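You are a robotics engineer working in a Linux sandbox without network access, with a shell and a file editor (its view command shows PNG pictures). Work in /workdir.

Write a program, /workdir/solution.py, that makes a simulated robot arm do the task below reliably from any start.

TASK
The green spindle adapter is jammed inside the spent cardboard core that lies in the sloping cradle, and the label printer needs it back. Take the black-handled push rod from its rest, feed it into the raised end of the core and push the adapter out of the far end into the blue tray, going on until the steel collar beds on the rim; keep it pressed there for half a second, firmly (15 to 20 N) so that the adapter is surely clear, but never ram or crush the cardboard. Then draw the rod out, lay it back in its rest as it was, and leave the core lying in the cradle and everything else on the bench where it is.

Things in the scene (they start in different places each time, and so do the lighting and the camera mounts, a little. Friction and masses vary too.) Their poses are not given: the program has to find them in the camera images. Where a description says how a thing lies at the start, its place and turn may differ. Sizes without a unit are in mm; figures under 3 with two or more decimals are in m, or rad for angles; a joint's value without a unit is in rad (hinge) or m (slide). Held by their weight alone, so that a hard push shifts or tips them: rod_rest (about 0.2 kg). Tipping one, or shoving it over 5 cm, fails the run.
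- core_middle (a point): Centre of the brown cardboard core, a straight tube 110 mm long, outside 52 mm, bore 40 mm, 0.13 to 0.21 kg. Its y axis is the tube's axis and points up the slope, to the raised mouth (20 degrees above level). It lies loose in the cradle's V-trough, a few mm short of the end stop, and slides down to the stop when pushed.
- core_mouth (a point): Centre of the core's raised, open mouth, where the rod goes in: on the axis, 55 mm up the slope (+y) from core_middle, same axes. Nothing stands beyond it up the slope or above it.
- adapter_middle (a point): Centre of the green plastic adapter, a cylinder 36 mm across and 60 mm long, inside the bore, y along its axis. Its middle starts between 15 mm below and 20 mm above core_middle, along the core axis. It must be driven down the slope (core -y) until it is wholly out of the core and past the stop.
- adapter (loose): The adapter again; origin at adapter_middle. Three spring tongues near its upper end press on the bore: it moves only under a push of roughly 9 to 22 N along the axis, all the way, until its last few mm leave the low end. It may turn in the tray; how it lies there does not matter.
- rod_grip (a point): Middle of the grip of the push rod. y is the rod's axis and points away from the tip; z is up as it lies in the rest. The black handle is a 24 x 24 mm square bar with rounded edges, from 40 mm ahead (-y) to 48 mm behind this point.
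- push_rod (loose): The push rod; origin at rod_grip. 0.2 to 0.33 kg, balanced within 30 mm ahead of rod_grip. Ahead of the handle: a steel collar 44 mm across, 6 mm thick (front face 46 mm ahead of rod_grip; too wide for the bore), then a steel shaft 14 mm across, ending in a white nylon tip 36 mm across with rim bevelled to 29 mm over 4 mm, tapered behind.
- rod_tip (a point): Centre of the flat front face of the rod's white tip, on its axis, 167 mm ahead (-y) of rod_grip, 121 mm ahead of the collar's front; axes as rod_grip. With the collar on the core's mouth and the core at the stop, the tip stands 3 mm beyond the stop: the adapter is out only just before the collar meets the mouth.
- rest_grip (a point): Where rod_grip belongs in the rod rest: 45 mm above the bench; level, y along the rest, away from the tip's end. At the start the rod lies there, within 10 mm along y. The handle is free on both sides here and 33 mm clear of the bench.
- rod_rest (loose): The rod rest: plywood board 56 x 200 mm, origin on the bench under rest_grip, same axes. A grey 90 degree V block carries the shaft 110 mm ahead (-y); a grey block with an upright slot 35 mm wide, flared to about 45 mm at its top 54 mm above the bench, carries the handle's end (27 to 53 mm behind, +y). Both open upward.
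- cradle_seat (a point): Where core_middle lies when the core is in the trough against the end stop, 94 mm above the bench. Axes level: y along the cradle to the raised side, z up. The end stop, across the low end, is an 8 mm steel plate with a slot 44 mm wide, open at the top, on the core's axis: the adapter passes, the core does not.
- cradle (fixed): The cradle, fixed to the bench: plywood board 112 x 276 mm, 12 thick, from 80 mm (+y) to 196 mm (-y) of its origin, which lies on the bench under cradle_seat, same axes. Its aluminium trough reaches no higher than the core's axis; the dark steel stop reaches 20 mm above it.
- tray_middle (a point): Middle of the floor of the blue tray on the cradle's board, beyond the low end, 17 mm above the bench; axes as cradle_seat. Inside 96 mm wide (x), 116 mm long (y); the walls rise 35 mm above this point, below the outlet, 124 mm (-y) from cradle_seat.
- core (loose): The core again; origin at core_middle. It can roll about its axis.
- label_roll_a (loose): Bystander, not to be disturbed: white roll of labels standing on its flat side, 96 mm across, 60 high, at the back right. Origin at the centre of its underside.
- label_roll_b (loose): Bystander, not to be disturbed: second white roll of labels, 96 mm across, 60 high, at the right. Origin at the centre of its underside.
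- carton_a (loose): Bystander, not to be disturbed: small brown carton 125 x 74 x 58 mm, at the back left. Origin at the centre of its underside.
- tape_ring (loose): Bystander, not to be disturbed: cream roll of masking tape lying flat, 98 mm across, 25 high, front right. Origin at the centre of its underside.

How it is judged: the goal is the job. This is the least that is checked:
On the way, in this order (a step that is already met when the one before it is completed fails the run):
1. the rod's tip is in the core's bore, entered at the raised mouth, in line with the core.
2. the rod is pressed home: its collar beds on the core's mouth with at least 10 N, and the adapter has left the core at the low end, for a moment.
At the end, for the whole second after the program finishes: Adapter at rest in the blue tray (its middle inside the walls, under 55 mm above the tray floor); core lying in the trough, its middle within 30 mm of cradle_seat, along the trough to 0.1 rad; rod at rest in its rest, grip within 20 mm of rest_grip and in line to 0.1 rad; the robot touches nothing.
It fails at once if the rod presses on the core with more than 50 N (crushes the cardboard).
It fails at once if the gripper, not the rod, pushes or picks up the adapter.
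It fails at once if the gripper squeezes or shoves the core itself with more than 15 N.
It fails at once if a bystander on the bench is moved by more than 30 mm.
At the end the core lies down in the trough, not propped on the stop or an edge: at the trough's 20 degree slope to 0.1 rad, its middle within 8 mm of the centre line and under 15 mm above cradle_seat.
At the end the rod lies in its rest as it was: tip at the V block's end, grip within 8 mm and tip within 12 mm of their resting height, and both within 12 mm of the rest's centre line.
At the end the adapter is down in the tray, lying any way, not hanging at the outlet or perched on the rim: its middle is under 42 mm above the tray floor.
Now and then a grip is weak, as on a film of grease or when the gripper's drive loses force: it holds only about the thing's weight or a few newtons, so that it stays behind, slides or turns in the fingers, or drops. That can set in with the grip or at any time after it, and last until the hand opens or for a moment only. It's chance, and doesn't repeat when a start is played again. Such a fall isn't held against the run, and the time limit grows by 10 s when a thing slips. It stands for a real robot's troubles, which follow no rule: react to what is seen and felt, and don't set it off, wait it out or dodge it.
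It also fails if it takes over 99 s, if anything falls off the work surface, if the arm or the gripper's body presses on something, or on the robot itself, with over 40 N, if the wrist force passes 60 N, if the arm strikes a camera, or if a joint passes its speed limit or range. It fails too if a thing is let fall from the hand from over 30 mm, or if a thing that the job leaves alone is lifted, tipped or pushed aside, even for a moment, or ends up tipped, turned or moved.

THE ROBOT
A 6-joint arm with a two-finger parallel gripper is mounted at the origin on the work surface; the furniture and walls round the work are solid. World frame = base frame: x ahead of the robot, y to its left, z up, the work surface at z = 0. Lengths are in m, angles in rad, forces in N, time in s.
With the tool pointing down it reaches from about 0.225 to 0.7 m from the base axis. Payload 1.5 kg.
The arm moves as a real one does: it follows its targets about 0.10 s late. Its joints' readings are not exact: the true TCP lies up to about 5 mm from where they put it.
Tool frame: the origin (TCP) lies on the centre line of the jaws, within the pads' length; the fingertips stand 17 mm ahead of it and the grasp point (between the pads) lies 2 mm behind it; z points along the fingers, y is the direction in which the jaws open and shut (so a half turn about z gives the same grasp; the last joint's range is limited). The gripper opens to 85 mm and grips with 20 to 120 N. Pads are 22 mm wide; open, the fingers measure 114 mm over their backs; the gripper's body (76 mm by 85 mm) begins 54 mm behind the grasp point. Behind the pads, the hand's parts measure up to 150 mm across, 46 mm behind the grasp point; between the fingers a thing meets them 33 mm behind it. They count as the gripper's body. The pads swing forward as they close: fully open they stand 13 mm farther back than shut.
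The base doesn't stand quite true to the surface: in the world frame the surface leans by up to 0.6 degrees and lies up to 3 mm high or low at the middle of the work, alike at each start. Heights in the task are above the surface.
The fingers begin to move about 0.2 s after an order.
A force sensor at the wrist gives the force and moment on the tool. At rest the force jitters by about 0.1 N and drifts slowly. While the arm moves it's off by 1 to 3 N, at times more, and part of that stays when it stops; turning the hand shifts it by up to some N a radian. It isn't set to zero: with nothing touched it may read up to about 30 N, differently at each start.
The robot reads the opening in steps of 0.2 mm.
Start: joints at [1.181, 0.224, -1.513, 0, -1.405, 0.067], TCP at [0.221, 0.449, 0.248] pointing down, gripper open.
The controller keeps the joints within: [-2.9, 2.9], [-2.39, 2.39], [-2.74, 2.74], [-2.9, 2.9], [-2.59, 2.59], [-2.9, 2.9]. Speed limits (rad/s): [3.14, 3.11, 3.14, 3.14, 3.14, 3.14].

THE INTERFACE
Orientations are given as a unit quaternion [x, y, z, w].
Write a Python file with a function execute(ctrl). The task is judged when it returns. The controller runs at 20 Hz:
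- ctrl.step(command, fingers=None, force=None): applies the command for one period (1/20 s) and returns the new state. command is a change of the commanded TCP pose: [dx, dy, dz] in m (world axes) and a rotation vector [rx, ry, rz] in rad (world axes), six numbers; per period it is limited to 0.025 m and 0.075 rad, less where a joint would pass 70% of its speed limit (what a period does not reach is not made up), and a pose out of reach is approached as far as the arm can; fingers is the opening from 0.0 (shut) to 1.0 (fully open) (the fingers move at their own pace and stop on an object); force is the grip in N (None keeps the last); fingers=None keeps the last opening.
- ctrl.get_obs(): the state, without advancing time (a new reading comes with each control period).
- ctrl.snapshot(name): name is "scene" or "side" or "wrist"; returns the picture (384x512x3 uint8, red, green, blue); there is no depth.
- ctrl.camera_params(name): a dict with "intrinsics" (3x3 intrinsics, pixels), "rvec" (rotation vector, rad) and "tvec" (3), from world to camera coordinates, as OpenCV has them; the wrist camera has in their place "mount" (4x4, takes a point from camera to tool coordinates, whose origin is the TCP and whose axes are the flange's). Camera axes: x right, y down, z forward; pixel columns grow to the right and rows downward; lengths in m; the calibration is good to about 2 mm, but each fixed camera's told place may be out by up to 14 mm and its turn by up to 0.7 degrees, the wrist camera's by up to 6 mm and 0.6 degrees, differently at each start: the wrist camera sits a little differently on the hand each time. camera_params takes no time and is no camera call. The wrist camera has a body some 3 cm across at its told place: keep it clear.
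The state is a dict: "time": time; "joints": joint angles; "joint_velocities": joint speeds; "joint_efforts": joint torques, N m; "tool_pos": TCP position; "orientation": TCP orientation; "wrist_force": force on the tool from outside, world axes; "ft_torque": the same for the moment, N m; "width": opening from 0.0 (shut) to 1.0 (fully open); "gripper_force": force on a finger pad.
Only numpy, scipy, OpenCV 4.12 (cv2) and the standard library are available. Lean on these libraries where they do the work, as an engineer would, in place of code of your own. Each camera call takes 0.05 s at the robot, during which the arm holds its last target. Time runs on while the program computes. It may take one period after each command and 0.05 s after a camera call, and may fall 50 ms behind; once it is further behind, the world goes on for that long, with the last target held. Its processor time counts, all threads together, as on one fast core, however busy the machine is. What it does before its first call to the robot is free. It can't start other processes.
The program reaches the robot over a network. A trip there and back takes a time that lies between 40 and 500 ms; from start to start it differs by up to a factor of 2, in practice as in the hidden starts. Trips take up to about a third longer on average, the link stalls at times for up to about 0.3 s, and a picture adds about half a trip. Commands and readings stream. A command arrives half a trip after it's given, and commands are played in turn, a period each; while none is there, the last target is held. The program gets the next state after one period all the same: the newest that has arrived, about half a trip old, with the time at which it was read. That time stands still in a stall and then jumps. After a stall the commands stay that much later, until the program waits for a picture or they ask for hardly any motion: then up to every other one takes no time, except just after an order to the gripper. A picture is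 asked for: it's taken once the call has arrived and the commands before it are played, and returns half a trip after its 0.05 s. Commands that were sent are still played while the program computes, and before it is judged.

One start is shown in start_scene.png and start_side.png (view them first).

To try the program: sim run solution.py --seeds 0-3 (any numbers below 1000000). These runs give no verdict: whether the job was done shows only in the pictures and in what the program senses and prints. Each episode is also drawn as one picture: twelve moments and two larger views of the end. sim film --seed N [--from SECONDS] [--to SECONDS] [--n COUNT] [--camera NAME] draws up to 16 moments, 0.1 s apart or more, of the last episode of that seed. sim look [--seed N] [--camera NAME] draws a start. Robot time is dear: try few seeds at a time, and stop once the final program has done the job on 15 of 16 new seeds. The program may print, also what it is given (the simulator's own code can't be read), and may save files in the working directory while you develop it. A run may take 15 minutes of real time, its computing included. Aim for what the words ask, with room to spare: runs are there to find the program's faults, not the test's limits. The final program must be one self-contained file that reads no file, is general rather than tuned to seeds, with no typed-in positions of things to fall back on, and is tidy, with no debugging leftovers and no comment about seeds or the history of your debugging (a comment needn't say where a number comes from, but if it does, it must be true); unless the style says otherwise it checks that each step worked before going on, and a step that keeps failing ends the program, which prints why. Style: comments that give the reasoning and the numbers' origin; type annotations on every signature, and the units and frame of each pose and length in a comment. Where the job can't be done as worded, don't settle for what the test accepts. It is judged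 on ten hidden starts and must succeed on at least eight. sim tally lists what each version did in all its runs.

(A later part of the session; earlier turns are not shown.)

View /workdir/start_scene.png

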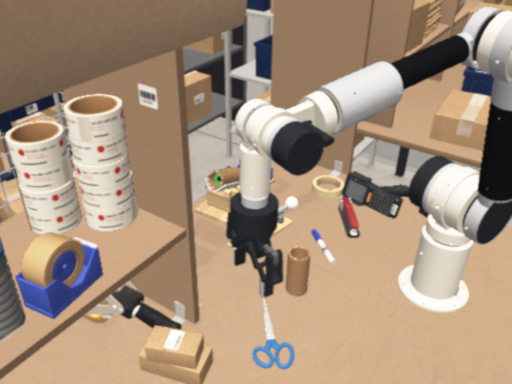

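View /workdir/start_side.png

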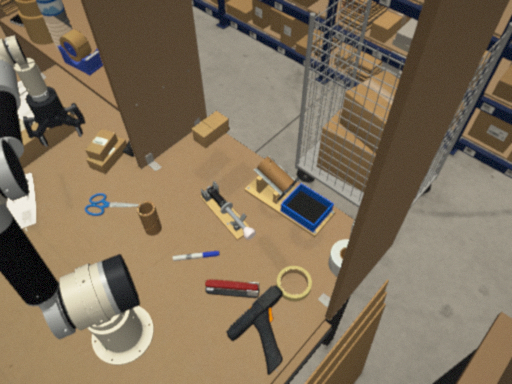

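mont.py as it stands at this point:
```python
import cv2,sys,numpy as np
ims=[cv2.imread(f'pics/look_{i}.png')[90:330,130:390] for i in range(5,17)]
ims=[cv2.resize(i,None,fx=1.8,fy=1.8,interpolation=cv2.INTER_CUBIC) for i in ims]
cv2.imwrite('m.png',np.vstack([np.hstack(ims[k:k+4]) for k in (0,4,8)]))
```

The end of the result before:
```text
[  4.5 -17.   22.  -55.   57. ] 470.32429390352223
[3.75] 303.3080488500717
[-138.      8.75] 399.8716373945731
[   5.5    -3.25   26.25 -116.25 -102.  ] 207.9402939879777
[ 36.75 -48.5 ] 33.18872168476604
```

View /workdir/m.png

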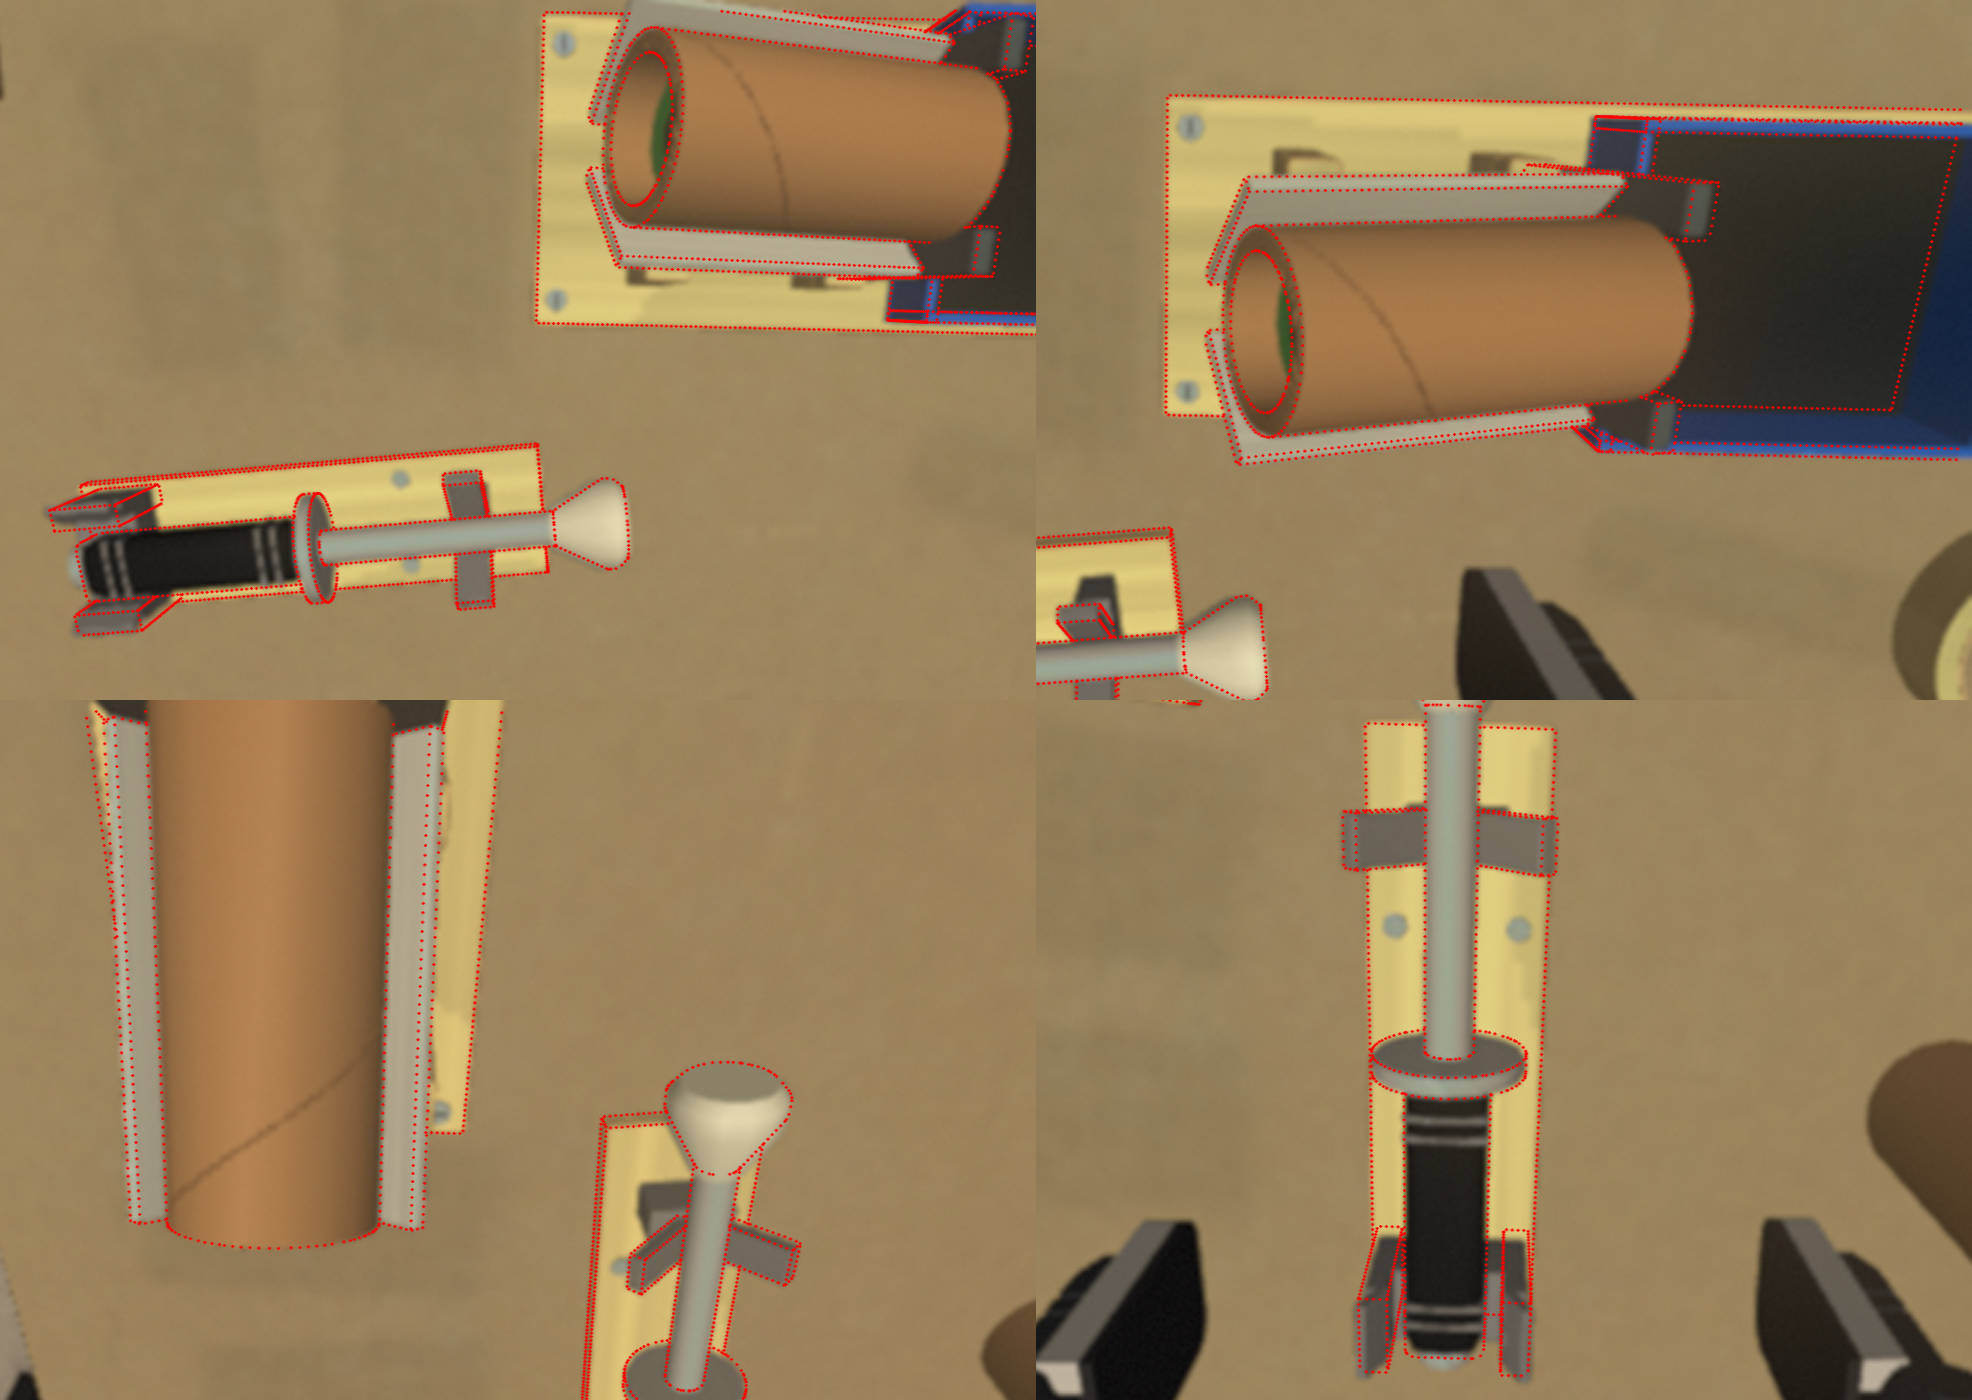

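```bash
cd /workdir; cat > a_vision.py <<'E'
"""Push the jammed adapter out of the cardboard core with the push rod, then put the rod back.

The side camera finds the rod and the cradle roughly. Four wrist pictures then fix them, together
with the wrist camera's own mount, by fitting solid models to the pictures' edges. The same camera
measures how the rod sits in the fingers, so that most of its error cancels between tip and bore,
and it shows any slip. The wrist force steers the push and sets the final press.

Lengths are in m, angles in rad, forces in N and times in s, unless a comment says otherwise.
A pose is a 4x4 matrix; "a<-b" takes points from frame b to frame a. The frames of the things are
those of the task: rod (origin rod_grip), rest, cradle, core; y points away from the rod's tip.
"""
from __future__ import annotations

from dataclasses import dataclass
from itertools import product
from typing import Any, Callable, Sequence

import cv2
import numpy as np
from scipy.optimize import least_squares
from scipy.spatial import ConvexHull
from scipy.spatial.transform import Rotation

Array = np.ndarray
Span = tuple[float, float]
MM = 1e-3


class Failure(Exception):
    """A step did not work and there is no safe way on."""


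# ---------------------------------------------------------------------------------------------
# Poses
# ---------------------------------------------------------------------------------------------

def pose(xyz: Sequence[float] = (0, 0, 0), rotvec: Sequence[float] = (0, 0, 0)) -> Array:
    """Pose outer<-inner from the inner frame's origin (m) and turn (rad) in the outer frame."""
    out = np.eye(4)
    out[:3, :3] = cv2.Rodrigues(np.array(rotvec, float))[0]
    out[:3, 3] = xyz
    return out


def flat(x: float, y: float, yaw: float) -> Array:
    """Pose of a thing at (x, y) (m) on the outer frame's z = 0 plane, turned by yaw (rad)."""
    return pose((x, y, 0), (0, 0, yaw))


def inverse(t: Array) -> Array:
    """b<-a from a<-b."""
    out = np.eye(4)
    out[:3, :3] = t[:3, :3].T
    out[:3, 3] = -t[:3, :3].T @ t[:3, 3]
    return out


def apply(t: Array, points: Array | Sequence[float]) -> Array:
    """Points (m) of frame b in frame a, for t = a<-b."""
    return np.asarray(points) @ t[:3, :3].T + t[:3, 3]


def turn_of(matrix: Array) -> Array:
    """Rotation vector (rad) of a pose or a rotation matrix."""
    return Rotation.from_matrix(matrix[:3, :3]).as_rotvec()


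def raised(t: Array, height: float) -> Array:
    """The pose world<-thing, moved up by height (m)."""
    return pose((0, 0, height)) @ t


# ---------------------------------------------------------------------------------------------
# Models of the things
# ---------------------------------------------------------------------------------------------

class Solid:
    """A convex part of a thing, given by its corners (m, the thing's frame)."""

    def __init__(self, corners: Array, drawn: bool = True, hides: bool = True) -> None:
        """drawn: its edges are true enough to fit to. hides: it covers what lies behind it."""
        hull = ConvexHull(corners)
        self.drawn, self.hides = drawn, hides
        self.planes = np.unique(hull.equations.round(7), axis=0)
        face, k = np.nonzero(hull.neighbors > np.arange(len(hull.neighbors))[:, None])
        first, second = hull.equations[face], hull.equations[hull.neighbors[face, k]]
        bend = np.sum(first[:, :3] * second[:, :3], axis=1)
        real = bend < 0.9999  # the hull cuts flat faces into triangles; those cuts are no edges
        self.start = corners[hull.simplices[face, (k + 1) % 3]][real]
        self.end = corners[hull.simplices[face, (k + 2) % 3]][real]
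        self.first, self.second, self.sharp = first[real], second[real], bend[real] < 0.5

    def edges(self, eye: Array, spacing: float) -> tuple[Array, Array]:
        """Points, spacing (m) apart, and directions on the outline and the sharp edges that face
        the eye (all in the thing's frame)."""
        a, b = self.first @ np.r_[eye, 1] > 0, self.second @ np.r_[eye, 1] > 0
        seen = (a != b) | (self.sharp & a)
        start, run = self.start[seen], (self.end - self.start)[seen]
        length = np.linalg.norm(run, axis=1)
        total = np.cumsum(length)
        at = np.arange(spacing / 2, length.sum(), spacing)
        i = np.searchsorted(total, at)
        along = run[i] / length[i, None]
        return start[i] + along * (at - total[i] + length[i])[:, None], along

    def blocks(self, eye: Array, points: Array) -> Array:
        """Which points it hides from the eye (m, the thing's frame). It is shrunk by 0.3 mm, so
        that it does not hide its own edges."""
        near = self.planes @ np.r_[eye, 1] + 0.3 * MM
        far = points @ self.planes[:, :3].T + self.planes[:, 3] + 0.3 * MM
        cross = near / (near - far + 1e-12)
        enter = np.where(far < near, cross, 0).max(axis=1)
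        leave = np.where(far >= near, cross, 1).min(axis=1)
        return np.maximum(enter, 0) < np.minimum(leave, 1)


Model = list[Solid]


def box(x: Span, y: Span, z: Span, frame: Array = np.eye(4), drawn: bool = True) -> Solid:
    """A box between limits (mm) along the axes of frame (thing<-box)."""
    return Solid(apply(frame, np.array(list(product(x, y, z))) * MM), drawn)


def turned(profile: Sequence[Span], hides: bool = True) -> Solid:
    """A part that is round about y, from (y, radius) pairs (mm, the thing's frame)."""
    around = np.radians(np.arange(0, 360, 10))
    corners = [(r * np.cos(a), y, r * np.sin(a)) for y, r in profile for a in around]
    return Solid(np.array(corners) * MM, hides=hides)


def rounded_bar(half: float, rounding: float, y: Span) -> Solid:
    """A square bar along y with rounded edges (mm, the thing's frame)."""
    around = np.radians(np.arange(7.5, 360, 15))
    ring = np.c_[np.cos(around), np.sin(around)]
    ring = np.sign(ring) * (half - rounding) + ring * rounding
    return Solid(np.array([(x, end, z) for end in y for x, z in ring]) * MM)


def vee(radius: float, thickness: float, reach: Span, y: Span, frame: Array) -> Model:
    """The two plates of a 90 degree V that carries a cylinder along the y axis of frame
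    (thing<-cylinder). reach: how far they run down and up from the line of contact. All mm."""
    return [box((s * radius, s * (radius + thickness)), y, reach,
                frame @ pose(rotvec=(0, s * np.pi / 4, 0))) for s in (1, -1)]


# Sizes are the task's. Those it leaves open (the tip's taper, the handle's rounding, the rest's
# board and blocks, the trough, the stop's width, the tray's walls) are from wrist pictures.
SEAT = pose((0, 0, 0.094), (np.radians(20), 0, 0))  # cradle<-core, the core against the stop
BED = pose((0, 0, 0.045))  # rest<-rod, the rod where it belongs
MOUTH = 0.055  # m, from the core's middle up its axis to the mouth
TIP = 0.167  # m, from the rod's origin ahead to the tip's face
STROKE = 0.121  # m, from the tip's face back to the collar's front
TRAY = np.array([0, -0.124, 0.017])  # m, middle of the tray's floor in the cradle's frame

ROD = [rounded_bar(12, 4, (-40, 48)), turned([(-46, 22), (-40, 22)]), turned([(-141, 7), (-46, 7)]),
       turned([(-167, 14.5), (-163, 18), (-159, 18), (-139, 7)])]
REST = [box((-28, 28), (-139, 61), (0, 8.5)), *vee(7, 5.5, (-3, 26), (-117, -103), BED),
        *(box((s * 17.5, s * 28), (27, 53), (8, 54), drawn=False) for s in (1, -1))]
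CORE = [turned([(-55, 26), (55, 26)]), turned([(54.9, 20), (55, 20)], hides=False)]
CRADLE = [box((-56, 56), (-196, 80), (0, 12)), *vee(26, 4.5, (-17, 22), (-55, 57), SEAT),
          *(box((s * 22, s * 37), (-63, -55), (-48, 20), SEAT, drawn=False) for s in (1, -1)),
          *(box((s * 48, s * 52), (-186, -62), (17, 52)) for s in (1, -1)),
          *(box((-52, 52), y, (17, 52)) for y in ((-186, -182), (-66, -62)))]


# ---------------------------------------------------------------------------------------------
# Seeing
# ---------------------------------------------------------------------------------------------

@dataclass
class View:
    """A picture and where it was taken from."""

    image: Array  # float32 red, green, blue
    intrinsics: Array  # pixels
    carrier: Array  # world<-tool for the wrist camera, the identity for a fixed one
    mount: Array  # carrier<-camera
    finger_row: float = np.inf  # pixel row below which the hand may be in the picture

    @property
    def eye(self) -> Array:
        """camera<-world."""
        return inverse(self.carrier @ self.mount)

    def pixels(self, points: Array) -> Array:
        """Pixels of points (m, camera frame)."""
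        scaled = points @ self.intrinsics.T
        return scaled[..., :2] / scaled[..., 2:]

    def shows(self, pixels: Array) -> Array:
        """Which pixels lie inside the picture and clear of the hand."""
        height, width = self.image.shape[:2]
        limit = (width - 4, min(height - 4, self.finger_row))
        return np.all((pixels > 3) & (pixels < limit), axis=-1)


def outlines(view: View, models: Sequence[Model], placed: Sequence[Array],
             spacing: float = 3 * MM) -> list[tuple[Array, Array]]:
    """For each model, placed at camera<-thing: its visible edge points (m, the thing's frame) and
    the edges' unit normals in the picture."""
    out = []
    for model, t in zip(models, placed):
        parts = [solid.edges(inverse(t)[:3, 3], spacing) for solid in model if solid.drawn]
        points, along = map(np.vstack, zip(*parts))
        seen = apply(t, points)
        keep = (seen[:, 2] > 0.03) & view.shows(view.pixels(seen))
        for other, back in zip(models, map(inverse, placed)):
            for solid in other:
                if solid.hides:
                    keep[keep] = ~solid.blocks(back[:3, 3], apply(back, seen[keep]))
        run = view.pixels(apply(t, points + along * MM)[keep]) - view.pixels(seen[keep])
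        run /= np.linalg.norm(run, axis=1, keepdims=True) + 1e-12
        out.append((points[keep], run[:, ::-1] * [1, -1]))
    return out


def find_edges(view: View, pixels: Array, normals: Array, reach: float) -> tuple[Array, Array]:
    """How far (pixels) along each normal the picture's edge lies, and whether there is one within
    reach (pixels). Strong and near edges are preferred."""
    steps = np.arange(-reach - 1.5, reach + 1.51, 0.5)
    line = pixels[:, None] + steps[None, :, None] * normals[:, None]
    beside = (normals[:, ::-1] * [1, -1])[:, None]
    profile = np.mean([cv2.remap(view.image, (line + k * beside).astype(np.float32), None,
                                 cv2.INTER_CUBIC, borderMode=cv2.BORDER_REPLICATE)
                       for k in (-1, 0, 1)], axis=0)
    slope = np.linalg.norm(profile[:, 3:] - profile[:, :-3], axis=2) / 1.5
    at = (steps[3:] + steps[:-3])[1:-1] / 2
    left, mid, right = slope[:, :-2], slope[:, 1:-1], slope[:, 2:]
    peak = (mid >= left) & (mid > right) & (mid > 5)  # 5 levels a pixel is above the noise
    merit = np.where(peak, np.sqrt(mid) * np.exp(-(at / reach) ** 2), 0)
    best = np.arange(len(pixels)), merit.argmax(axis=1)
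    bend = np.minimum(left[best] - 2 * mid[best] + right[best], -1e-6)
    return at[best[1]] + 0.25 * (left[best] - right[best]) / bend, merit[best] > 0


def fit(views: Sequence[View], models: Sequence[Model], place: Callable[[Array], list[list[Array]]],
        sigma: Array, reaches: Sequence[float]) -> tuple[Array, Array]:
    """Pull the models onto the pictures' edges, searching within ever smaller reaches (pixels).

    place turns unknowns, expected at zero give or take sigma, into camera<-thing for each view and
    model. Returns the unknowns and, by view and model, the share of the outline that lies within
    a pixel of an edge.
    """
    z = np.zeros(len(sigma))
    share = np.zeros((len(views), len(models)))
    for reach in reaches:
        marks = []
        for i, (view, placed) in enumerate(zip(views, place(z * sigma))):
            for j, (points, normals) in enumerate(outlines(view, models, placed)):
                share[i, j] = 0
                if len(points) >= 20:
                    pixels = view.pixels(apply(placed[j], points))
                    shift, found = find_edges(view, pixels, normals, reach)
                    share[i, j] = np.mean(found & (abs(shift) < 1))
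                    level = np.sum(pixels * normals, axis=1) + shift
                    marks.append((i, j, points[found], normals[found], level[found]))

        def residuals(trial: Array) -> Array:
            """Cauchy-weighted misses, halved as neighbours share their errors, and the priors."""
            at = place(trial * sigma)
            misses = [np.sum(views[v].pixels(apply(at[v][m], p)) * n, axis=1) - d
                      for v, m, p, n, d in marks]
            miss = np.concatenate([np.zeros(1), *misses]) / (reach / 4)
            return np.r_[0.5 * np.sign(miss) * np.sqrt(np.log1p(miss ** 2)), trial]

        z = least_squares(residuals, z, max_nfev=3).x
    return z * sigma, share


def edge_strength(view: View) -> Array:
    """The colour gradient's structure tensor (xx, xy, yy), blurred to forgive a few pixels."""
    dx, dy = (cv2.Sobel(view.image, cv2.CV_32F, a, 1 - a, scale=1 / 8) for a in (1, 0))
    tensor = np.dstack([(dx * dx).sum(2), (dx * dy).sum(2), (dy * dy).sum(2)])
    # Saturate at some 10 levels a pixel, so that one glaring edge cannot outvote the shape.
    tensor /= tensor[..., :1] + tensor[..., 2:] + 100
    return cv2.GaussianBlur(tensor, (0, 0), 1.2)


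def sweep(view: View, models: Sequence[Model], guesses: Sequence[Sequence[Array]],
          shifts: Array) -> tuple[int, Array, float]:
    """Try every guess (world<-thing for each model) at every shift (m, world axes). Returns the
    guess and shift whose outline runs best along the picture's edges, and their score (0 to 1)."""
    strength, eye = edge_strength(view), view.eye
    best = (0, shifts[0], 0.0)
    for k, guess in enumerate(guesses):
        placed = [eye @ t for t in guess]
        found = outlines(view, models, placed, 6 * MM)
        points = np.vstack([apply(t, p) for t, (p, _) in zip(placed, found)])
        if len(points) < 10:
            continue
        nx, ny = np.vstack([n for _, n in found]).T
        pixels = view.pixels(points + (shifts @ eye[:3, :3].T)[:, None]).astype(np.float32)
        tensor = cv2.remap(strength, pixels, None, cv2.INTER_LINEAR)
        across = tensor[..., 0] * nx * nx + 2 * tensor[..., 1] * nx * ny + tensor[..., 2] * ny * ny
        # An edge that runs the wrong way counts against the guess, so that clutter scores nothing.
        score = np.sum(2 * across - tensor[..., 0] - tensor[..., 2], axis=1) / (len(points) + 20)
        if score.max() > best[2]:
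            best = (k, shifts[score.argmax()], float(score.max()))
    return best


def grid(half: float, step: float) -> Array:
    """Level shifts (m, world axes) over a square."""
    ticks = np.arange(-half, half + step / 2, step)
    return np.array(list(product(ticks, ticks, [0])))


def snap(view: View, models: Sequence[Model], inner: Sequence[Array], guess: Array,
         half: float) -> Array:
    """Improve guess (world<-thing), out by up to half (m) and 0.1 rad, for a thing on the bench.
    inner: thing<-model for each of its models."""
    turns = [guess @ flat(0, 0, yaw) for yaw in np.linspace(-0.1, 0.1, 9)]
    k, shift, _ = sweep(view, models, [[t @ i for i in inner] for t in turns], grid(half, 2.5 * MM))
    return pose(shift) @ turns[k]


# The stretch of bench that is searched (m, world): within reach and between the two partitions.
BENCH_X, BENCH_Y = (0.16, 0.72), (-0.38, 0.40)
CELL = 0.004  # m, a pixel of the top-down picture


def from_above(view: View, height: float) -> Array:
    """The picture redrawn top-down, true to scale at height (m); unseen parts are bench-coloured."""
    eye = view.eye
    corner = apply(eye, (BENCH_X[0], BENCH_Y[0], height))
    warp = view.intrinsics @ np.c_[eye[:3, :2] * CELL, corner]
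    size = (round(np.ptp(BENCH_X) / CELL), round(np.ptp(BENCH_Y) / CELL))
    image = view.image[:int(min(view.finger_row, len(view.image)))]
    top = cv2.warpPerspective(image, warp, size, flags=cv2.INTER_LINEAR | cv2.WARP_INVERSE_MAP,
                              borderValue=(np.nan,) * 3)
    return np.where(np.isnan(top), np.nanmedian(top, axis=(0, 1)), top).astype(np.float32)


def match(layers: Sequence[tuple[Array, Sequence[tuple[Span, Span, float]]]]) -> tuple[Array, float]:
    """Find a pattern in top-down maps. Each map comes with patches (x and y in mm in the thing's
    frame, weight); the weighted sum of the patches' means must be high in every map. Returns the
    level pose world<-thing and the score."""
    cells = np.arange(-48, 49) * CELL / MM
    u, v = np.meshgrid(cells, cells)
    best = (np.eye(4), -1.0)
    for yaw in np.radians(np.arange(-180, 180, 5)):
        x, y = u * np.cos(yaw) + v * np.sin(yaw), v * np.cos(yaw) - u * np.sin(yaw)
        score = 1.0
        for layer, patches in layers:
            kernel = np.zeros(u.shape, np.float32)
            for (x0, x1), (y0, y1), weight in patches:
                inside = (x >= x0) & (x <= x1) & (y >= y0) & (y <= y1)
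                kernel[inside] += weight / inside.sum()
            score = score * cv2.filter2D(layer, -1, kernel, borderType=cv2.BORDER_CONSTANT).clip(0)
        _, top, _, (column, row) = cv2.minMaxLoc(score)
        if top > best[1]:
            best = (flat(BENCH_X[0] + column * CELL, BENCH_Y[0] + row * CELL, yaw), top)
    return best[0], best[1] ** (1 / len(layers))


def spot_rod(view: View, height: float) -> tuple[Array, float]:
    """world<-rod for a rod lying about height (m) up, by its black handle and its pale shaft and
    tip, and the score. Both are judged against the bench, whose colour and light vary."""
    top = from_above(view, height)
    bench = np.median(top, axis=(0, 1))
    dark = np.clip((0.65 - top.max(axis=2) / bench.max()) / 0.25, 0, 1)
    pale = np.clip((top[..., 2] / bench[2] - 1.05) / 0.3, 0, 1)
    found, score = match([
        (dark, [((-10, 10), (-36, 44), 1), ((22, 34), (-36, 20), -0.5), ((-34, -22), (-36, 20), -0.5)]),
        (pale, [((-6, 6), (-140, -48), 0.5), ((-12, 12), (-165, -148), 0.5),
                ((24, 34), (-170, -48), -0.4), ((-34, -24), (-170, -48), -0.4),
                ((-15, 15), (-190, -176), -0.2)])])
    return raised(found, height), score


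def spot_cradle(view: View) -> tuple[Array, float]:
    """world<-cradle and the score. The blue rim gives the place; as it is nearly square, the
    outline of the whole cradle decides which way it faces."""
    top = from_above(view, 0.052)
    blue = np.clip(((top[..., 2] - top[..., 0]) / (top[..., 2] + top[..., 0] + 1) - 0.1) / 0.2, 0, 1)
    rim, score = match([(blue, [((-54, -44), (-62, 62), 0.25), ((44, 54), (-62, 62), 0.25),
                                ((-52, 52), (-64, -54), 0.25), ((-52, 52), (54, 64), 0.25),
                                ((-30, 30), (-40, 40), -0.5)])])
    turns = [rim @ flat(0, 0, quarter * np.pi / 2 + yaw) @ pose((0, -TRAY[1], 0))
             for quarter in range(4) for yaw in (-0.1, -0.05, 0, 0.05, 0.1)]
    k, shift, _ = sweep(view, [CRADLE, CORE], [[t, t @ SEAT] for t in turns], grid(0.015, 0.003))
    return pose(shift) @ turns[k], score
E
cat > t4.py <<'E'
from a_vision import *
import pickle,time
def draw(view,bodies,placed,z=3):
    im=cv2.resize(view.image[...,::-1].clip(0,255).astype(np.uint8),None,fx=z,fy=z,interpolation=cv2.INTER_CUBIC)
    for t,(p,n) in zip(placed,outlines(view,bodies,placed,4*MM)):
        for u in view.pixels(apply(t,p)): cv2.circle(im,tuple((((u+.5)*z-.5)*16).astype(int).tolist()),12,(0,0,255),-1,cv2.LINE_AA,4)
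    return im
if __name__=='__main__':
  p=pickle.load(open('d/p0.pkl','rb'))['side'][0];out=[]
  for i in range(5,17):
    v=View(cv2.imread(f'pics/look_{i}.png')[...,::-1].astype(np.float32),p['intrinsics'],np.eye(4),inverse(pose(p['tvec'],p['rvec'])))
    t=time.process_time();r,s=spot_rod(v,.045);c,s2=spot_cradle(v)
    print(i,r[:2,3].round(3),turn_of(r)[2].round(2),round(s,2),c[:2,3].round(3),turn_of(c)[2].round(2),round(s2,2),time.process_time()-t)
    out.append(draw(v,[ROD,CRADLE,CORE],[v.eye@k for k in (r,c,c@SEAT)],2.4)[330:660,400:860])
  cv2.imwrite('m.png',np.vstack([np.hstack(out[k:k+4]) for k in (0,4,8)]))
E
OMP_NUM_THREADS=1 python3 t4.py
```

View /workdir/m.png

```text
5 [0.428 0.212] 0.09 0.81 [ 0.566 -0.002] 0.01 0.93 0.5245790180000001
6 [0.412 0.132] 0.09 0.7 [0.543 0.042] 0.14 0.84 0.492002951
7 [0.456 0.204] 0.17 0.86 [ 0.51  -0.057] -0.04 0.88 0.48591156300000016
8 [0.388 0.204] -0.09 0.7 [0.515 0.032] -0.17 0.93 0.490075901
9 [0.444 0.   ] -0.26 0.75 [ 0.591 -0.064] -0.17 0.96 0.47759289700000007
10 [0.424 0.228] -0.26 0.71 [0.559 0.017] 0.14 0.88 0.470098369
11 [0.476 0.172] -0.09 0.75 [ 0.574 -0.065] 0.09 0.88 0.4626680820000004
12 [0.396 0.208] 0.17 0.79 [0.535 0.052] 0.09 0.73 0.46148384200000026
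13 [0.448 0.052] 0.09 0.74 [ 0.566 -0.045] 0.09 0.84 0.45262621599999964
14 [0.456 0.22 ] 0.17 0.82 [ 0.587 -0.048] -0.17 0.89 0.4553995949999994
15 [0.444 0.024] -0.09 0.76 [ 0.561 -0.078] -0.26 0.92 0.47804990599999986
16 [0.396 0.168] 0.0 0.7 [ 0.52  -0.019] -0.17 0.93 0.4772283960000001
```

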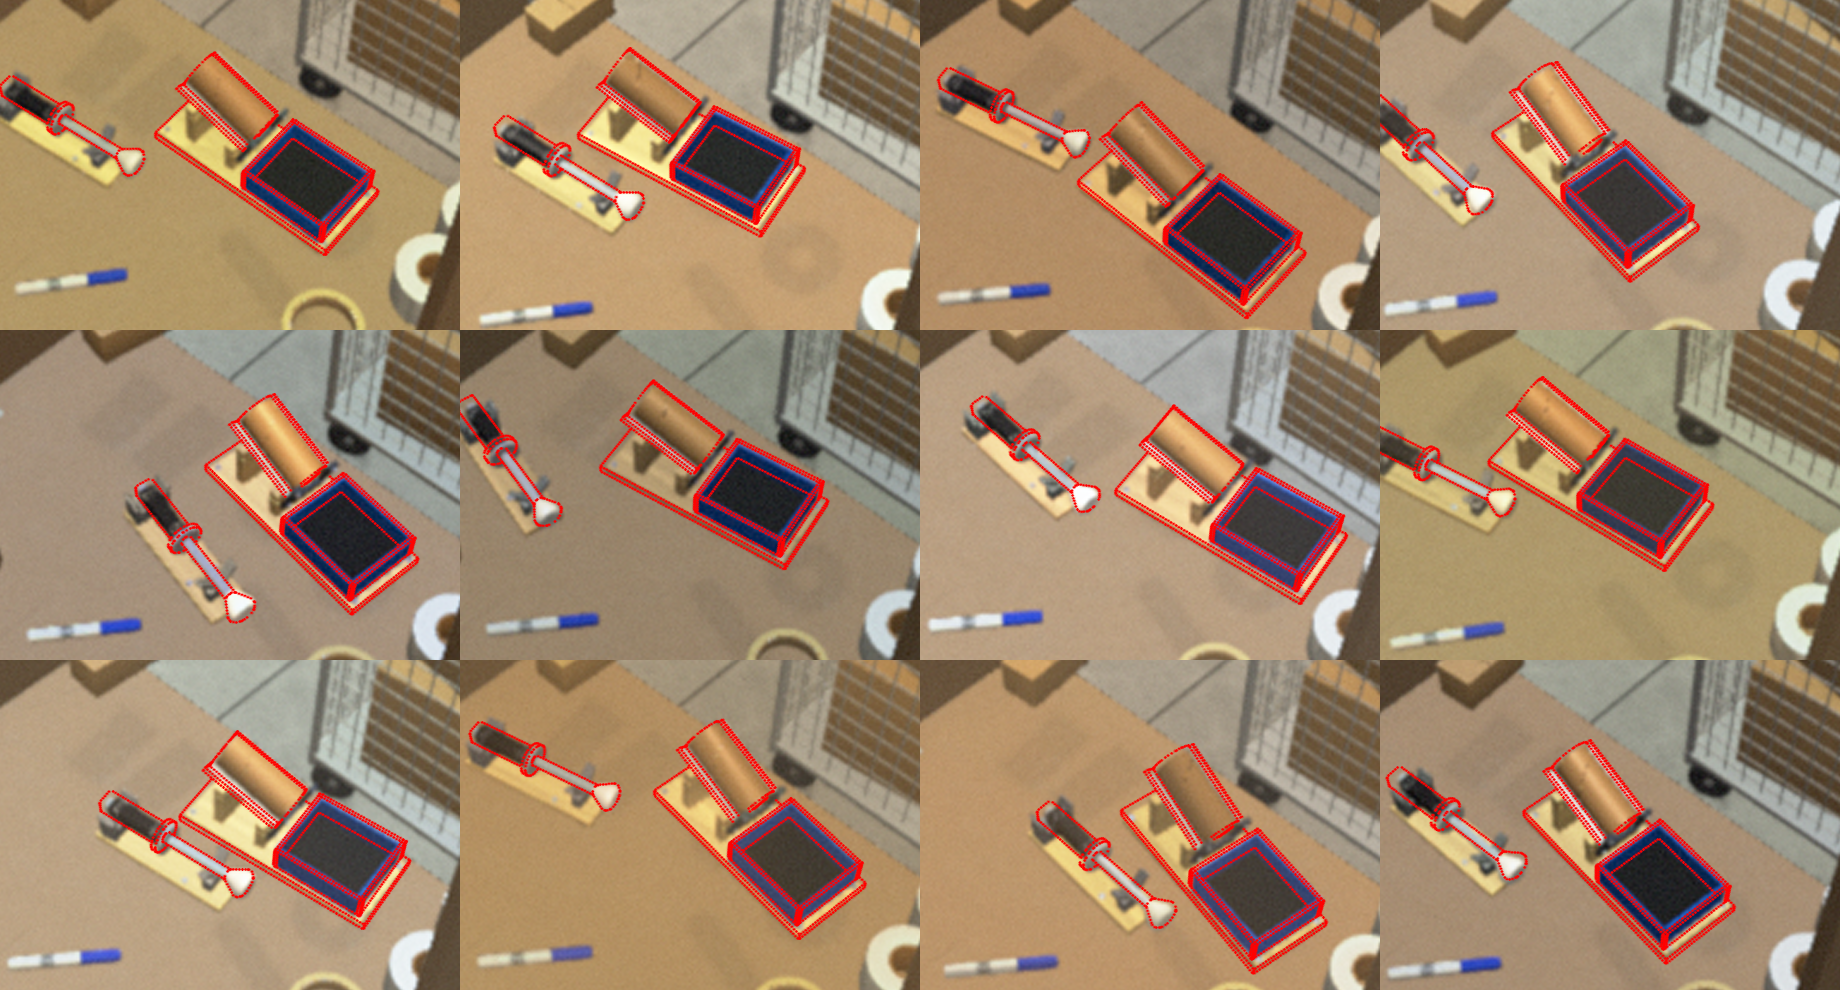

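```bash
cd /workdir; cat > b_survey.py <<'E'


@dataclass
class Layout:
    """Where the things are (world<-thing) and how the wrist camera really sits."""

    cradle: Array
    rest: Array
    rod: Array
    mount: Array  # tool<-camera


def solve_layout(views: Sequence[View], cradle: Array, rest: Array) -> Layout:
    """Fit all things and the camera's mount to the four survey pictures at once, starting from
    rough level poses world<-cradle and world<-rest. Turning the hand between the pictures is what
    tells an error of the mount from an error of place."""
    middle = pose(np.r_[(cradle[:2, 3] + rest[:2, 3]) / 2, 0])
    sigma = np.r_[
        [4 * MM] * 3, [0.006] * 3,  # 0-5: the mount, told to 6 mm and 0.6 degrees
        5 * MM, 0.01, 0.01,  # 6-8: the bench's height and lean, as the arm's readings have them
        0.02, 0.02, 0.1, 3 * MM,  # 9-12: the cradle, and the core along its trough
        0.02, 0.02, 0.1,  # 13-15: the rest
        3 * MM, 7 * MM, 0.5 * MM, 0.003, 0.02,  # 16-20: the rod's play in the rest
        ([0.5 * MM] * 3 + [0.001] * 3) * len(views)]  # the arm's error, pose by pose

    def things(x: Array) -> list[Array]:
        """world<-thing for cradle, core, rest and rod."""
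        bench = middle @ pose((0, 0, x[6]), (x[7], x[8], 0)) @ inverse(middle)
        at_cradle, at_rest = bench @ cradle @ flat(*x[9:12]), bench @ rest @ flat(*x[13:16])
        return [at_cradle, at_cradle @ SEAT @ pose((0, x[12], 0)),
                at_rest, at_rest @ BED @ pose(x[16:19], (x[19], 0, x[20]))]

    def mount(x: Array) -> Array:
        """tool<-camera."""
        return views[0].mount @ pose(x[:3], x[3:6])

    def tools(x: Array) -> list[Array]:
        """world<-tool for each view."""
        return [v.carrier @ pose(e[:3], e[3:]) for v, e in zip(views, x[21:].reshape(-1, 6))]

    def place(x: Array) -> list[list[Array]]:
        """camera<-thing by view and thing."""
        world, camera = things(x), mount(x)
        return [[eye @ t for t in world] for eye in (inverse(tool @ camera) for tool in tools(x))]

    x, share = fit(views, [CRADLE, CORE, REST, ROD], place, sigma, (12, 8, 5, 3, 2, 1.5))
    print(f"survey: outlines matched: core {share[1:3, 1].round(2)}, rod {share[::3, 3].round(2)}")
    DBG('layout', x=x, share=share, views=views, placed=place(x))
    if min(share[1:3, 1].min(), share[::3, 3].min()) < 0.45:
        raise Failure("the core and the rod do not fit the wrist pictures")
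    # Each thing is taken as the view nearest to its working pose has it, the arm's error included.
    told = [v.carrier @ inverse(tool) for v, tool in zip(views, tools(x))]
    at_cradle, _, at_rest, at_rod = things(x)
    return Layout(told[2] @ at_cradle, told[3] @ at_rest, told[3] @ at_rod, mount(x))


def fit_rod(views: Sequence[View], model: Model, guess: Array, sigma: Sequence[float],
            reaches: Sequence[float]) -> tuple[Array, float]:
    """Refine guess (world<-rod). sigma: its doubt along (m) and about (rad) the rod's axes.
    Returns the pose and the worst view's share of matched outline."""
    eyes = [view.eye for view in views]

    def place(x: Array) -> list[list[Array]]:
        """camera<-rod by view."""
        return [[eye @ guess @ pose(x[:3], x[3:])] for eye in eyes]

    x, share = fit(views, [model], place, np.array(sigma), reaches)
    return guess @ pose(x[:3], x[3:]), float(share.min())
E
cat > c_arm.py <<'E'


# ---------------------------------------------------------------------------------------------
# Moving
# ---------------------------------------------------------------------------------------------

PERIOD = 0.05  # s
FINGER_ROW = 250  # the open fingers reach up to about row 257 of the wrist picture


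def hand_down(x: float, y: float, z: float, yaw: float) -> Array:
    """Pose of the tool pointing down at (x, y, z) (m) in the outer frame; its x axis, the side
    the camera is on, points along yaw (rad)."""
    return pose((x, y, z), (0, 0, yaw)) @ pose(rotvec=(np.pi, 0, 0))


def heading(tool: Array) -> float:
    """Yaw (rad) of the tool's x axis, for world<-tool, taken within half a turn of the arm's own
    direction. Blending such yaws never takes the last joint through its dead sector."""
    arm = np.arctan2(tool[1, 3], tool[0, 3])
    yaw = np.arctan2(tool[0, 1], -tool[1, 1])  # from the jaw axis, which stays near level
    return float(arm + (yaw - arm + np.pi) % (2 * np.pi) - np.pi)


class Arm:
    """The robot, driven by absolute poses world<-tool."""

    def __init__(self, ctrl: Any) -> None:
        self.ctrl = ctrl
        self.obs = ctrl.get_obs()
        self.target = self.tool  # the sum of all commands so far
        self.mount = np.array(ctrl.camera_params("wrist")["mount"])  # tool<-camera
        self.trips: list[float] = []  # s, the link's round trips as timed by the pictures

    @property
    def tool(self) -> Array:
        """world<-tool, as last read."""
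        return pose(self.obs["tool_pos"], Rotation.from_quat(self.obs["orientation"]).as_rotvec())

    @property
    def force(self) -> Array:
        """Raw wrist force (N, world axes)."""
        return np.array(self.obs["wrist_force"])

    @property
    def lag(self) -> int:
        """Periods until a command shows in the readings: a trip, and 0.1 s for the arm."""
        return int(np.ceil((np.median(self.trips) + 0.1) / PERIOD))

    def step(self, target: Array, fingers: float | None = None, force: float | None = None) -> None:
        """Command world<-tool, which must be near the last target, for one period."""
        turn = turn_of(target[:3, :3] @ self.target[:3, :3].T)
        self.obs = self.ctrl.step(np.r_[target[:3, 3] - self.target[:3, 3], turn],
                                  fingers=fingers, force=force)
        self.target = target

    def hold(self, periods: int) -> Array:
        """Stand still; returns the mean raw force (N, world axes)."""
        forces = []
        for _ in range(periods):
            self.step(self.target)
            forces.append(self.force)
        return np.mean(forces, axis=0)

    def settle(self) -> None:
        """Wait until the commands have been played and the arm has stopped swaying."""
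        self.hold(self.lag)
        still = 0
        for _ in range(30):
            before = self.obs["time"]
            self.hold(1)
            if self.obs["time"] > before:  # a stalled link repeats its last reading
                still = still + 1 if np.abs(self.obs["joint_velocities"]).max() < 0.008 else 0
            if still >= 2:
                return

    def move(self, *goals: Array, speed: float = 0.25, stop: Callable[[], bool] | None = None) -> bool:
        """Go through the goals (world<-tool) at a mean speed (m/s), rounding the corners. Returns
        False, having halted, as soon as stop() is true."""
        knots = [self.target, *goals]
        yaws = [heading(t) for t in knots]
        rows = np.array([np.r_[t[:3, 3], yaw, turn_of(inverse(hand_down(0, 0, 0, yaw)) @ t)]
                         for t, yaw in zip(knots, yaws)])
        legs = np.diff(rows, axis=0)
        # Peaks are 1.57 times the mean: 0.9 rad/s stays under the 1.5 rad/s allowed. A tilt swings
        # the wrist, 0.3 m behind the TCP, and is taken more slowly.
        times = np.max([np.linalg.norm(legs[:, :3], axis=1) / speed,
                        abs(legs[:, 3]) / 0.9 + np.linalg.norm(legs[:, 4:], axis=1) / 0.6,
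                        0.3 + 2 * np.linalg.norm(legs[:, :3], axis=1) ** 0.5 * 0.8], axis=0)
        overlap = 0.3 * np.minimum(times[:-1], times[1:])
        starts = np.r_[0, np.cumsum(times[:-1] - overlap)]
        for t in np.arange(PERIOD, starts[-1] + times[-1] + PERIOD, PERIOD):
            row = rows[0] + (0.5 - 0.5 * np.cos(np.pi * np.clip((t - starts) / times, 0, 1))) @ legs
            self.step(hand_down(*row[:4]) @ pose(rotvec=row[4:]))
            if stop is not None and stop():
                return False
        return True

    def fingers(self, opening: float, force: float | None = None) -> float:
        """Set the opening (0 to 1), wait for the fingers to stop; returns their gap (m)."""
        self.step(self.target, opening, force)
        self.hold(self.lag + 4)  # they start 0.2 s after the order
        widths = []
        for _ in range(40):
            before = self.obs["time"]
            self.hold(1)
            if self.obs["time"] > before:
                widths.append(self.obs["width"])
            if len(widths) >= 4 and np.ptp(widths[-4:]) < 0.004:
                break
        return self.gap

    @property
    def gap(self) -> float:
        """Between the pads (m)."""
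        return float(self.obs["width"]) * 0.085

    def look(self, name: str = "wrist") -> View:
        """Take a picture; the wrist camera waits for the arm to come to rest."""
        if name == "wrist":
            self.settle()
        asked = self.ctrl.get_obs()["time"]
        image = self.ctrl.snapshot(name).astype(np.float32)
        self.obs = self.ctrl.get_obs()
        self.trips.append((self.obs["time"] - asked - 0.05) / 1.5)  # a picture takes 1.5 trips
        told = self.ctrl.camera_params(name)
        intrinsics = np.array(told["intrinsics"])
        if name == "wrist":
            return View(image, intrinsics, self.tool, self.mount, FINGER_ROW)
        return View(image, intrinsics, np.eye(4), inverse(pose(told["tvec"], told["rvec"])))
E
cat > d_exp.py <<'E'

GRASP = hand_down(0, -0.015, -0.002, -np.pi / 2)  # rod<-tool

def execute(ctrl):
    np.set_printoptions(precision=4,suppress=True,linewidth=170)
    arm=Arm(ctrl)
    side=arm.look('side')
    rod,s1=spot_rod(side,.045); cradle,s2=spot_cradle(side); rest=rod@inverse(BED)
    v1=rest@hand_down(.01,-.06,.23,0)
    arm.move(hand_down(.26,.24,.25,.5),v1)
    views=[arm.look()]
    rest=snap(views[0],[REST,ROD],[np.eye(4),BED],rest,.035)
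    arm.move(cradle@hand_down(-.01,.07,.215,0)); views.append(arm.look())
    cradle=snap(views[1],[CRADLE,CORE],[np.eye(4),SEAT],cradle,.035)
    arm.move(cradle@SEAT@hand_down(0,.085,.085,-np.pi/2)); views.append(arm.look())
    arm.move(rest@hand_down(0,-.055,.18,-np.pi/2)); arm.step(arm.target,.6);views.append(arm.look())
    L=solve_layout(views,cradle,rest); arm.mount=L.mount
    print(arm.obs['time'],arm.trips)
    g=L.rod@GRASP
    arm.move(raised(g,.05),g,speed=.12)
    def inhand(tag):
        v=arm.look(); v.finger_row=290
        r,s=fit_rod([v],ROD[1:],v.carrier@inverse(GRASP),[.003,.01,.005,.05,1e-4,.02],(8,5,3,2,1.5))
        d=GRASP@inverse(v.carrier)@r
        print(tag,round(arm.obs['time'],2),d[:3,3]*1e3,turn_of(d),round(s,2),'tip',(apply(d,(0,-TIP,0))+[0,TIP,0])*1e3,arm.force,arm.obs['ft_torque'],arm.gap,arm.obs['gripper_force'])
        DBG('hand',views=[v],placed=[[v.eye@r]]); return inverse(v.carrier)@r
    inhand('open'); d=GRASP@inverse(arm.tool)@L.rod; print('prior',d[:3,3]*1e3,turn_of(d))
    arm.fingers(0,100); inhand('closed')
    arm.move(raised(g,.065),speed=.1); H=inhand('lifted')
    mouth=L.cradle@SEAT@pose((0,MOUTH,0))
    at=lambda d,x=0,z=0: mouth@pose((x,TIP-d,z))@inverse(H)
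    sx=apply(inverse(mouth),g[:3,3])[0]
    arm.move(at(-.02,sx*.8),at(-.02),speed=.18); H=inhand('pre'); arm.look('side'); arm.look('scene')
    arm.move(at(-.01)); arm.settle(); tare=arm.hold(6)
    d=-.01
    def F(): return mouth[:3,:3].T@(arm.force-tare)
    rows=[]
    def rec(): rows.append(np.r_[arm.obs['time'],d*1e3,apply(inverse(mouth),apply(arm.tool@H,(0,-TIP,0)))*1e3,F()])
    while d<.128:
        d+=PERIOD*(.005 if d<.015 else .015 if d<.1 else .004 if d<.117 else .0015); arm.step(at(d)); rec()
        if F()[1]>32 or (d>.117 and F()[1]>14): break
    for _ in range(20): arm.hold(1); rec()
    inhand('bed'); arm.look('side')
    while d>-.02:
        d-=PERIOD*.04; arm.step(at(d)); rec()
    DBG('rows',rows=np.array(rows))
    H=inhand('out')
    g=L.rod@inverse(H)
    arm.move(at(-.02,sx*.8),raised(g,.065),speed=.18); H=inhand('above'); g=L.rod@inverse(H)
    arm.move(g,speed=.05); inhand('down'); arm.fingers(.6); inhand('released'); arm.move(raised(g,.1))
E
cat > z_dev.py <<'E'


import pickle as _pk
_LOG=[]
def DBG(tag,**k):
    if 'views' in k: k['views']=[(v.image.astype(np.uint8),v.intrinsics,v.carrier,v.mount,v.finger_row) for v in k['views']]
    _LOG.append((tag,k))
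class _Rec:
    def __init__(s,c): s.c=c
    def step(s,c,fingers=None,force=None):
        o=s.c.step(c,fingers=fingers,force=force); _LOG.append(('step',dict(c=c,fingers=fingers,o=o))); return o
    def get_obs(s): return s.c.get_obs()
    def camera_params(s,n): return s.c.camera_params(n)
    def snapshot(s,n):
        im=s.c.snapshot(n); _LOG.append(('snap',dict(n=n,im=im,o=s.c.get_obs(),p=s.c.camera_params(n)))); return im
_exe=execute
def execute(ctrl):
    name='d/r%d.pkl'%abs(int(ctrl.camera_params('side')['tvec'][0]*1e6)); print(name)
    try: _exe(_Rec(ctrl))
    finally: _pk.dump(_LOG,open(name,'wb'))
E
cat a_vision.py b_survey.py c_arm.py d_exp.py z_dev.py > dev.py; time sim run dev.py --seeds 1
```

```text
seed 1: stopped at 10.11 s: the program stopped with an error, or used up its computing time (10.11 s, 1.07 s of it while the program computed)
  peaks (forces smoothed over 0.04 s; joint_speed as a share of its limit): {'wrist_N': 1.2, 'joint_speed': 0.28}
  printed:
    Traceback (most recent call last):
      File "/workdir/dev.py", line 650, in execute
        try: _exe(_Rec(ctrl))
             ~~~~^^^^^^^^^^^^
      File "/workdir/dev.py", line 598, in execute
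        L=solve_layout(views,cradle,rest); arm.mount=L.mount
      File "/workdir/dev.py", line 429, in solve_layout
        x, share = fit(views, [CRADLE, CORE, REST, ROD], place, sigma, (12, 8, 5, 3, 2, 1.5))
                   ~~~^^^^^^^^^^^^^^^^^^^^^^^^^^^^^^^^^^^^^^^^^^^^^^^^^^^^^^^^^^^^^^^^^^^^^^^
      File "/workdir/dev.py", line 250, in fit
        for j, (points, normals) in enumerate(outlines(view, models, placed)):
                                              ~~~~~~~~^^^^^^^^^^^^^^^^^^^^^^
      File "/workdir/dev.py", line 204, in outlines
        parts = [solid.edges(inverse(t)[:3, 3], spacing) for solid in model if solid.drawn]
                 ~~~~~~~~~~~^^^^^^^^^^^^^^^^^^^^^^^^^^^^
      File "/workdir/dev.py", line 103, in edges
        along = run[i] / length[i, None]
                ~~~^^^
    IndexError: index 9 is out of bounds for axis 0 with size 9
    d/r344075.pkl
seed 1 drawn, picture: /workdir/pics/film_3_1.png
1 run

real	0m17.148s
user	0m0.017s
sys	0m0.013s
```

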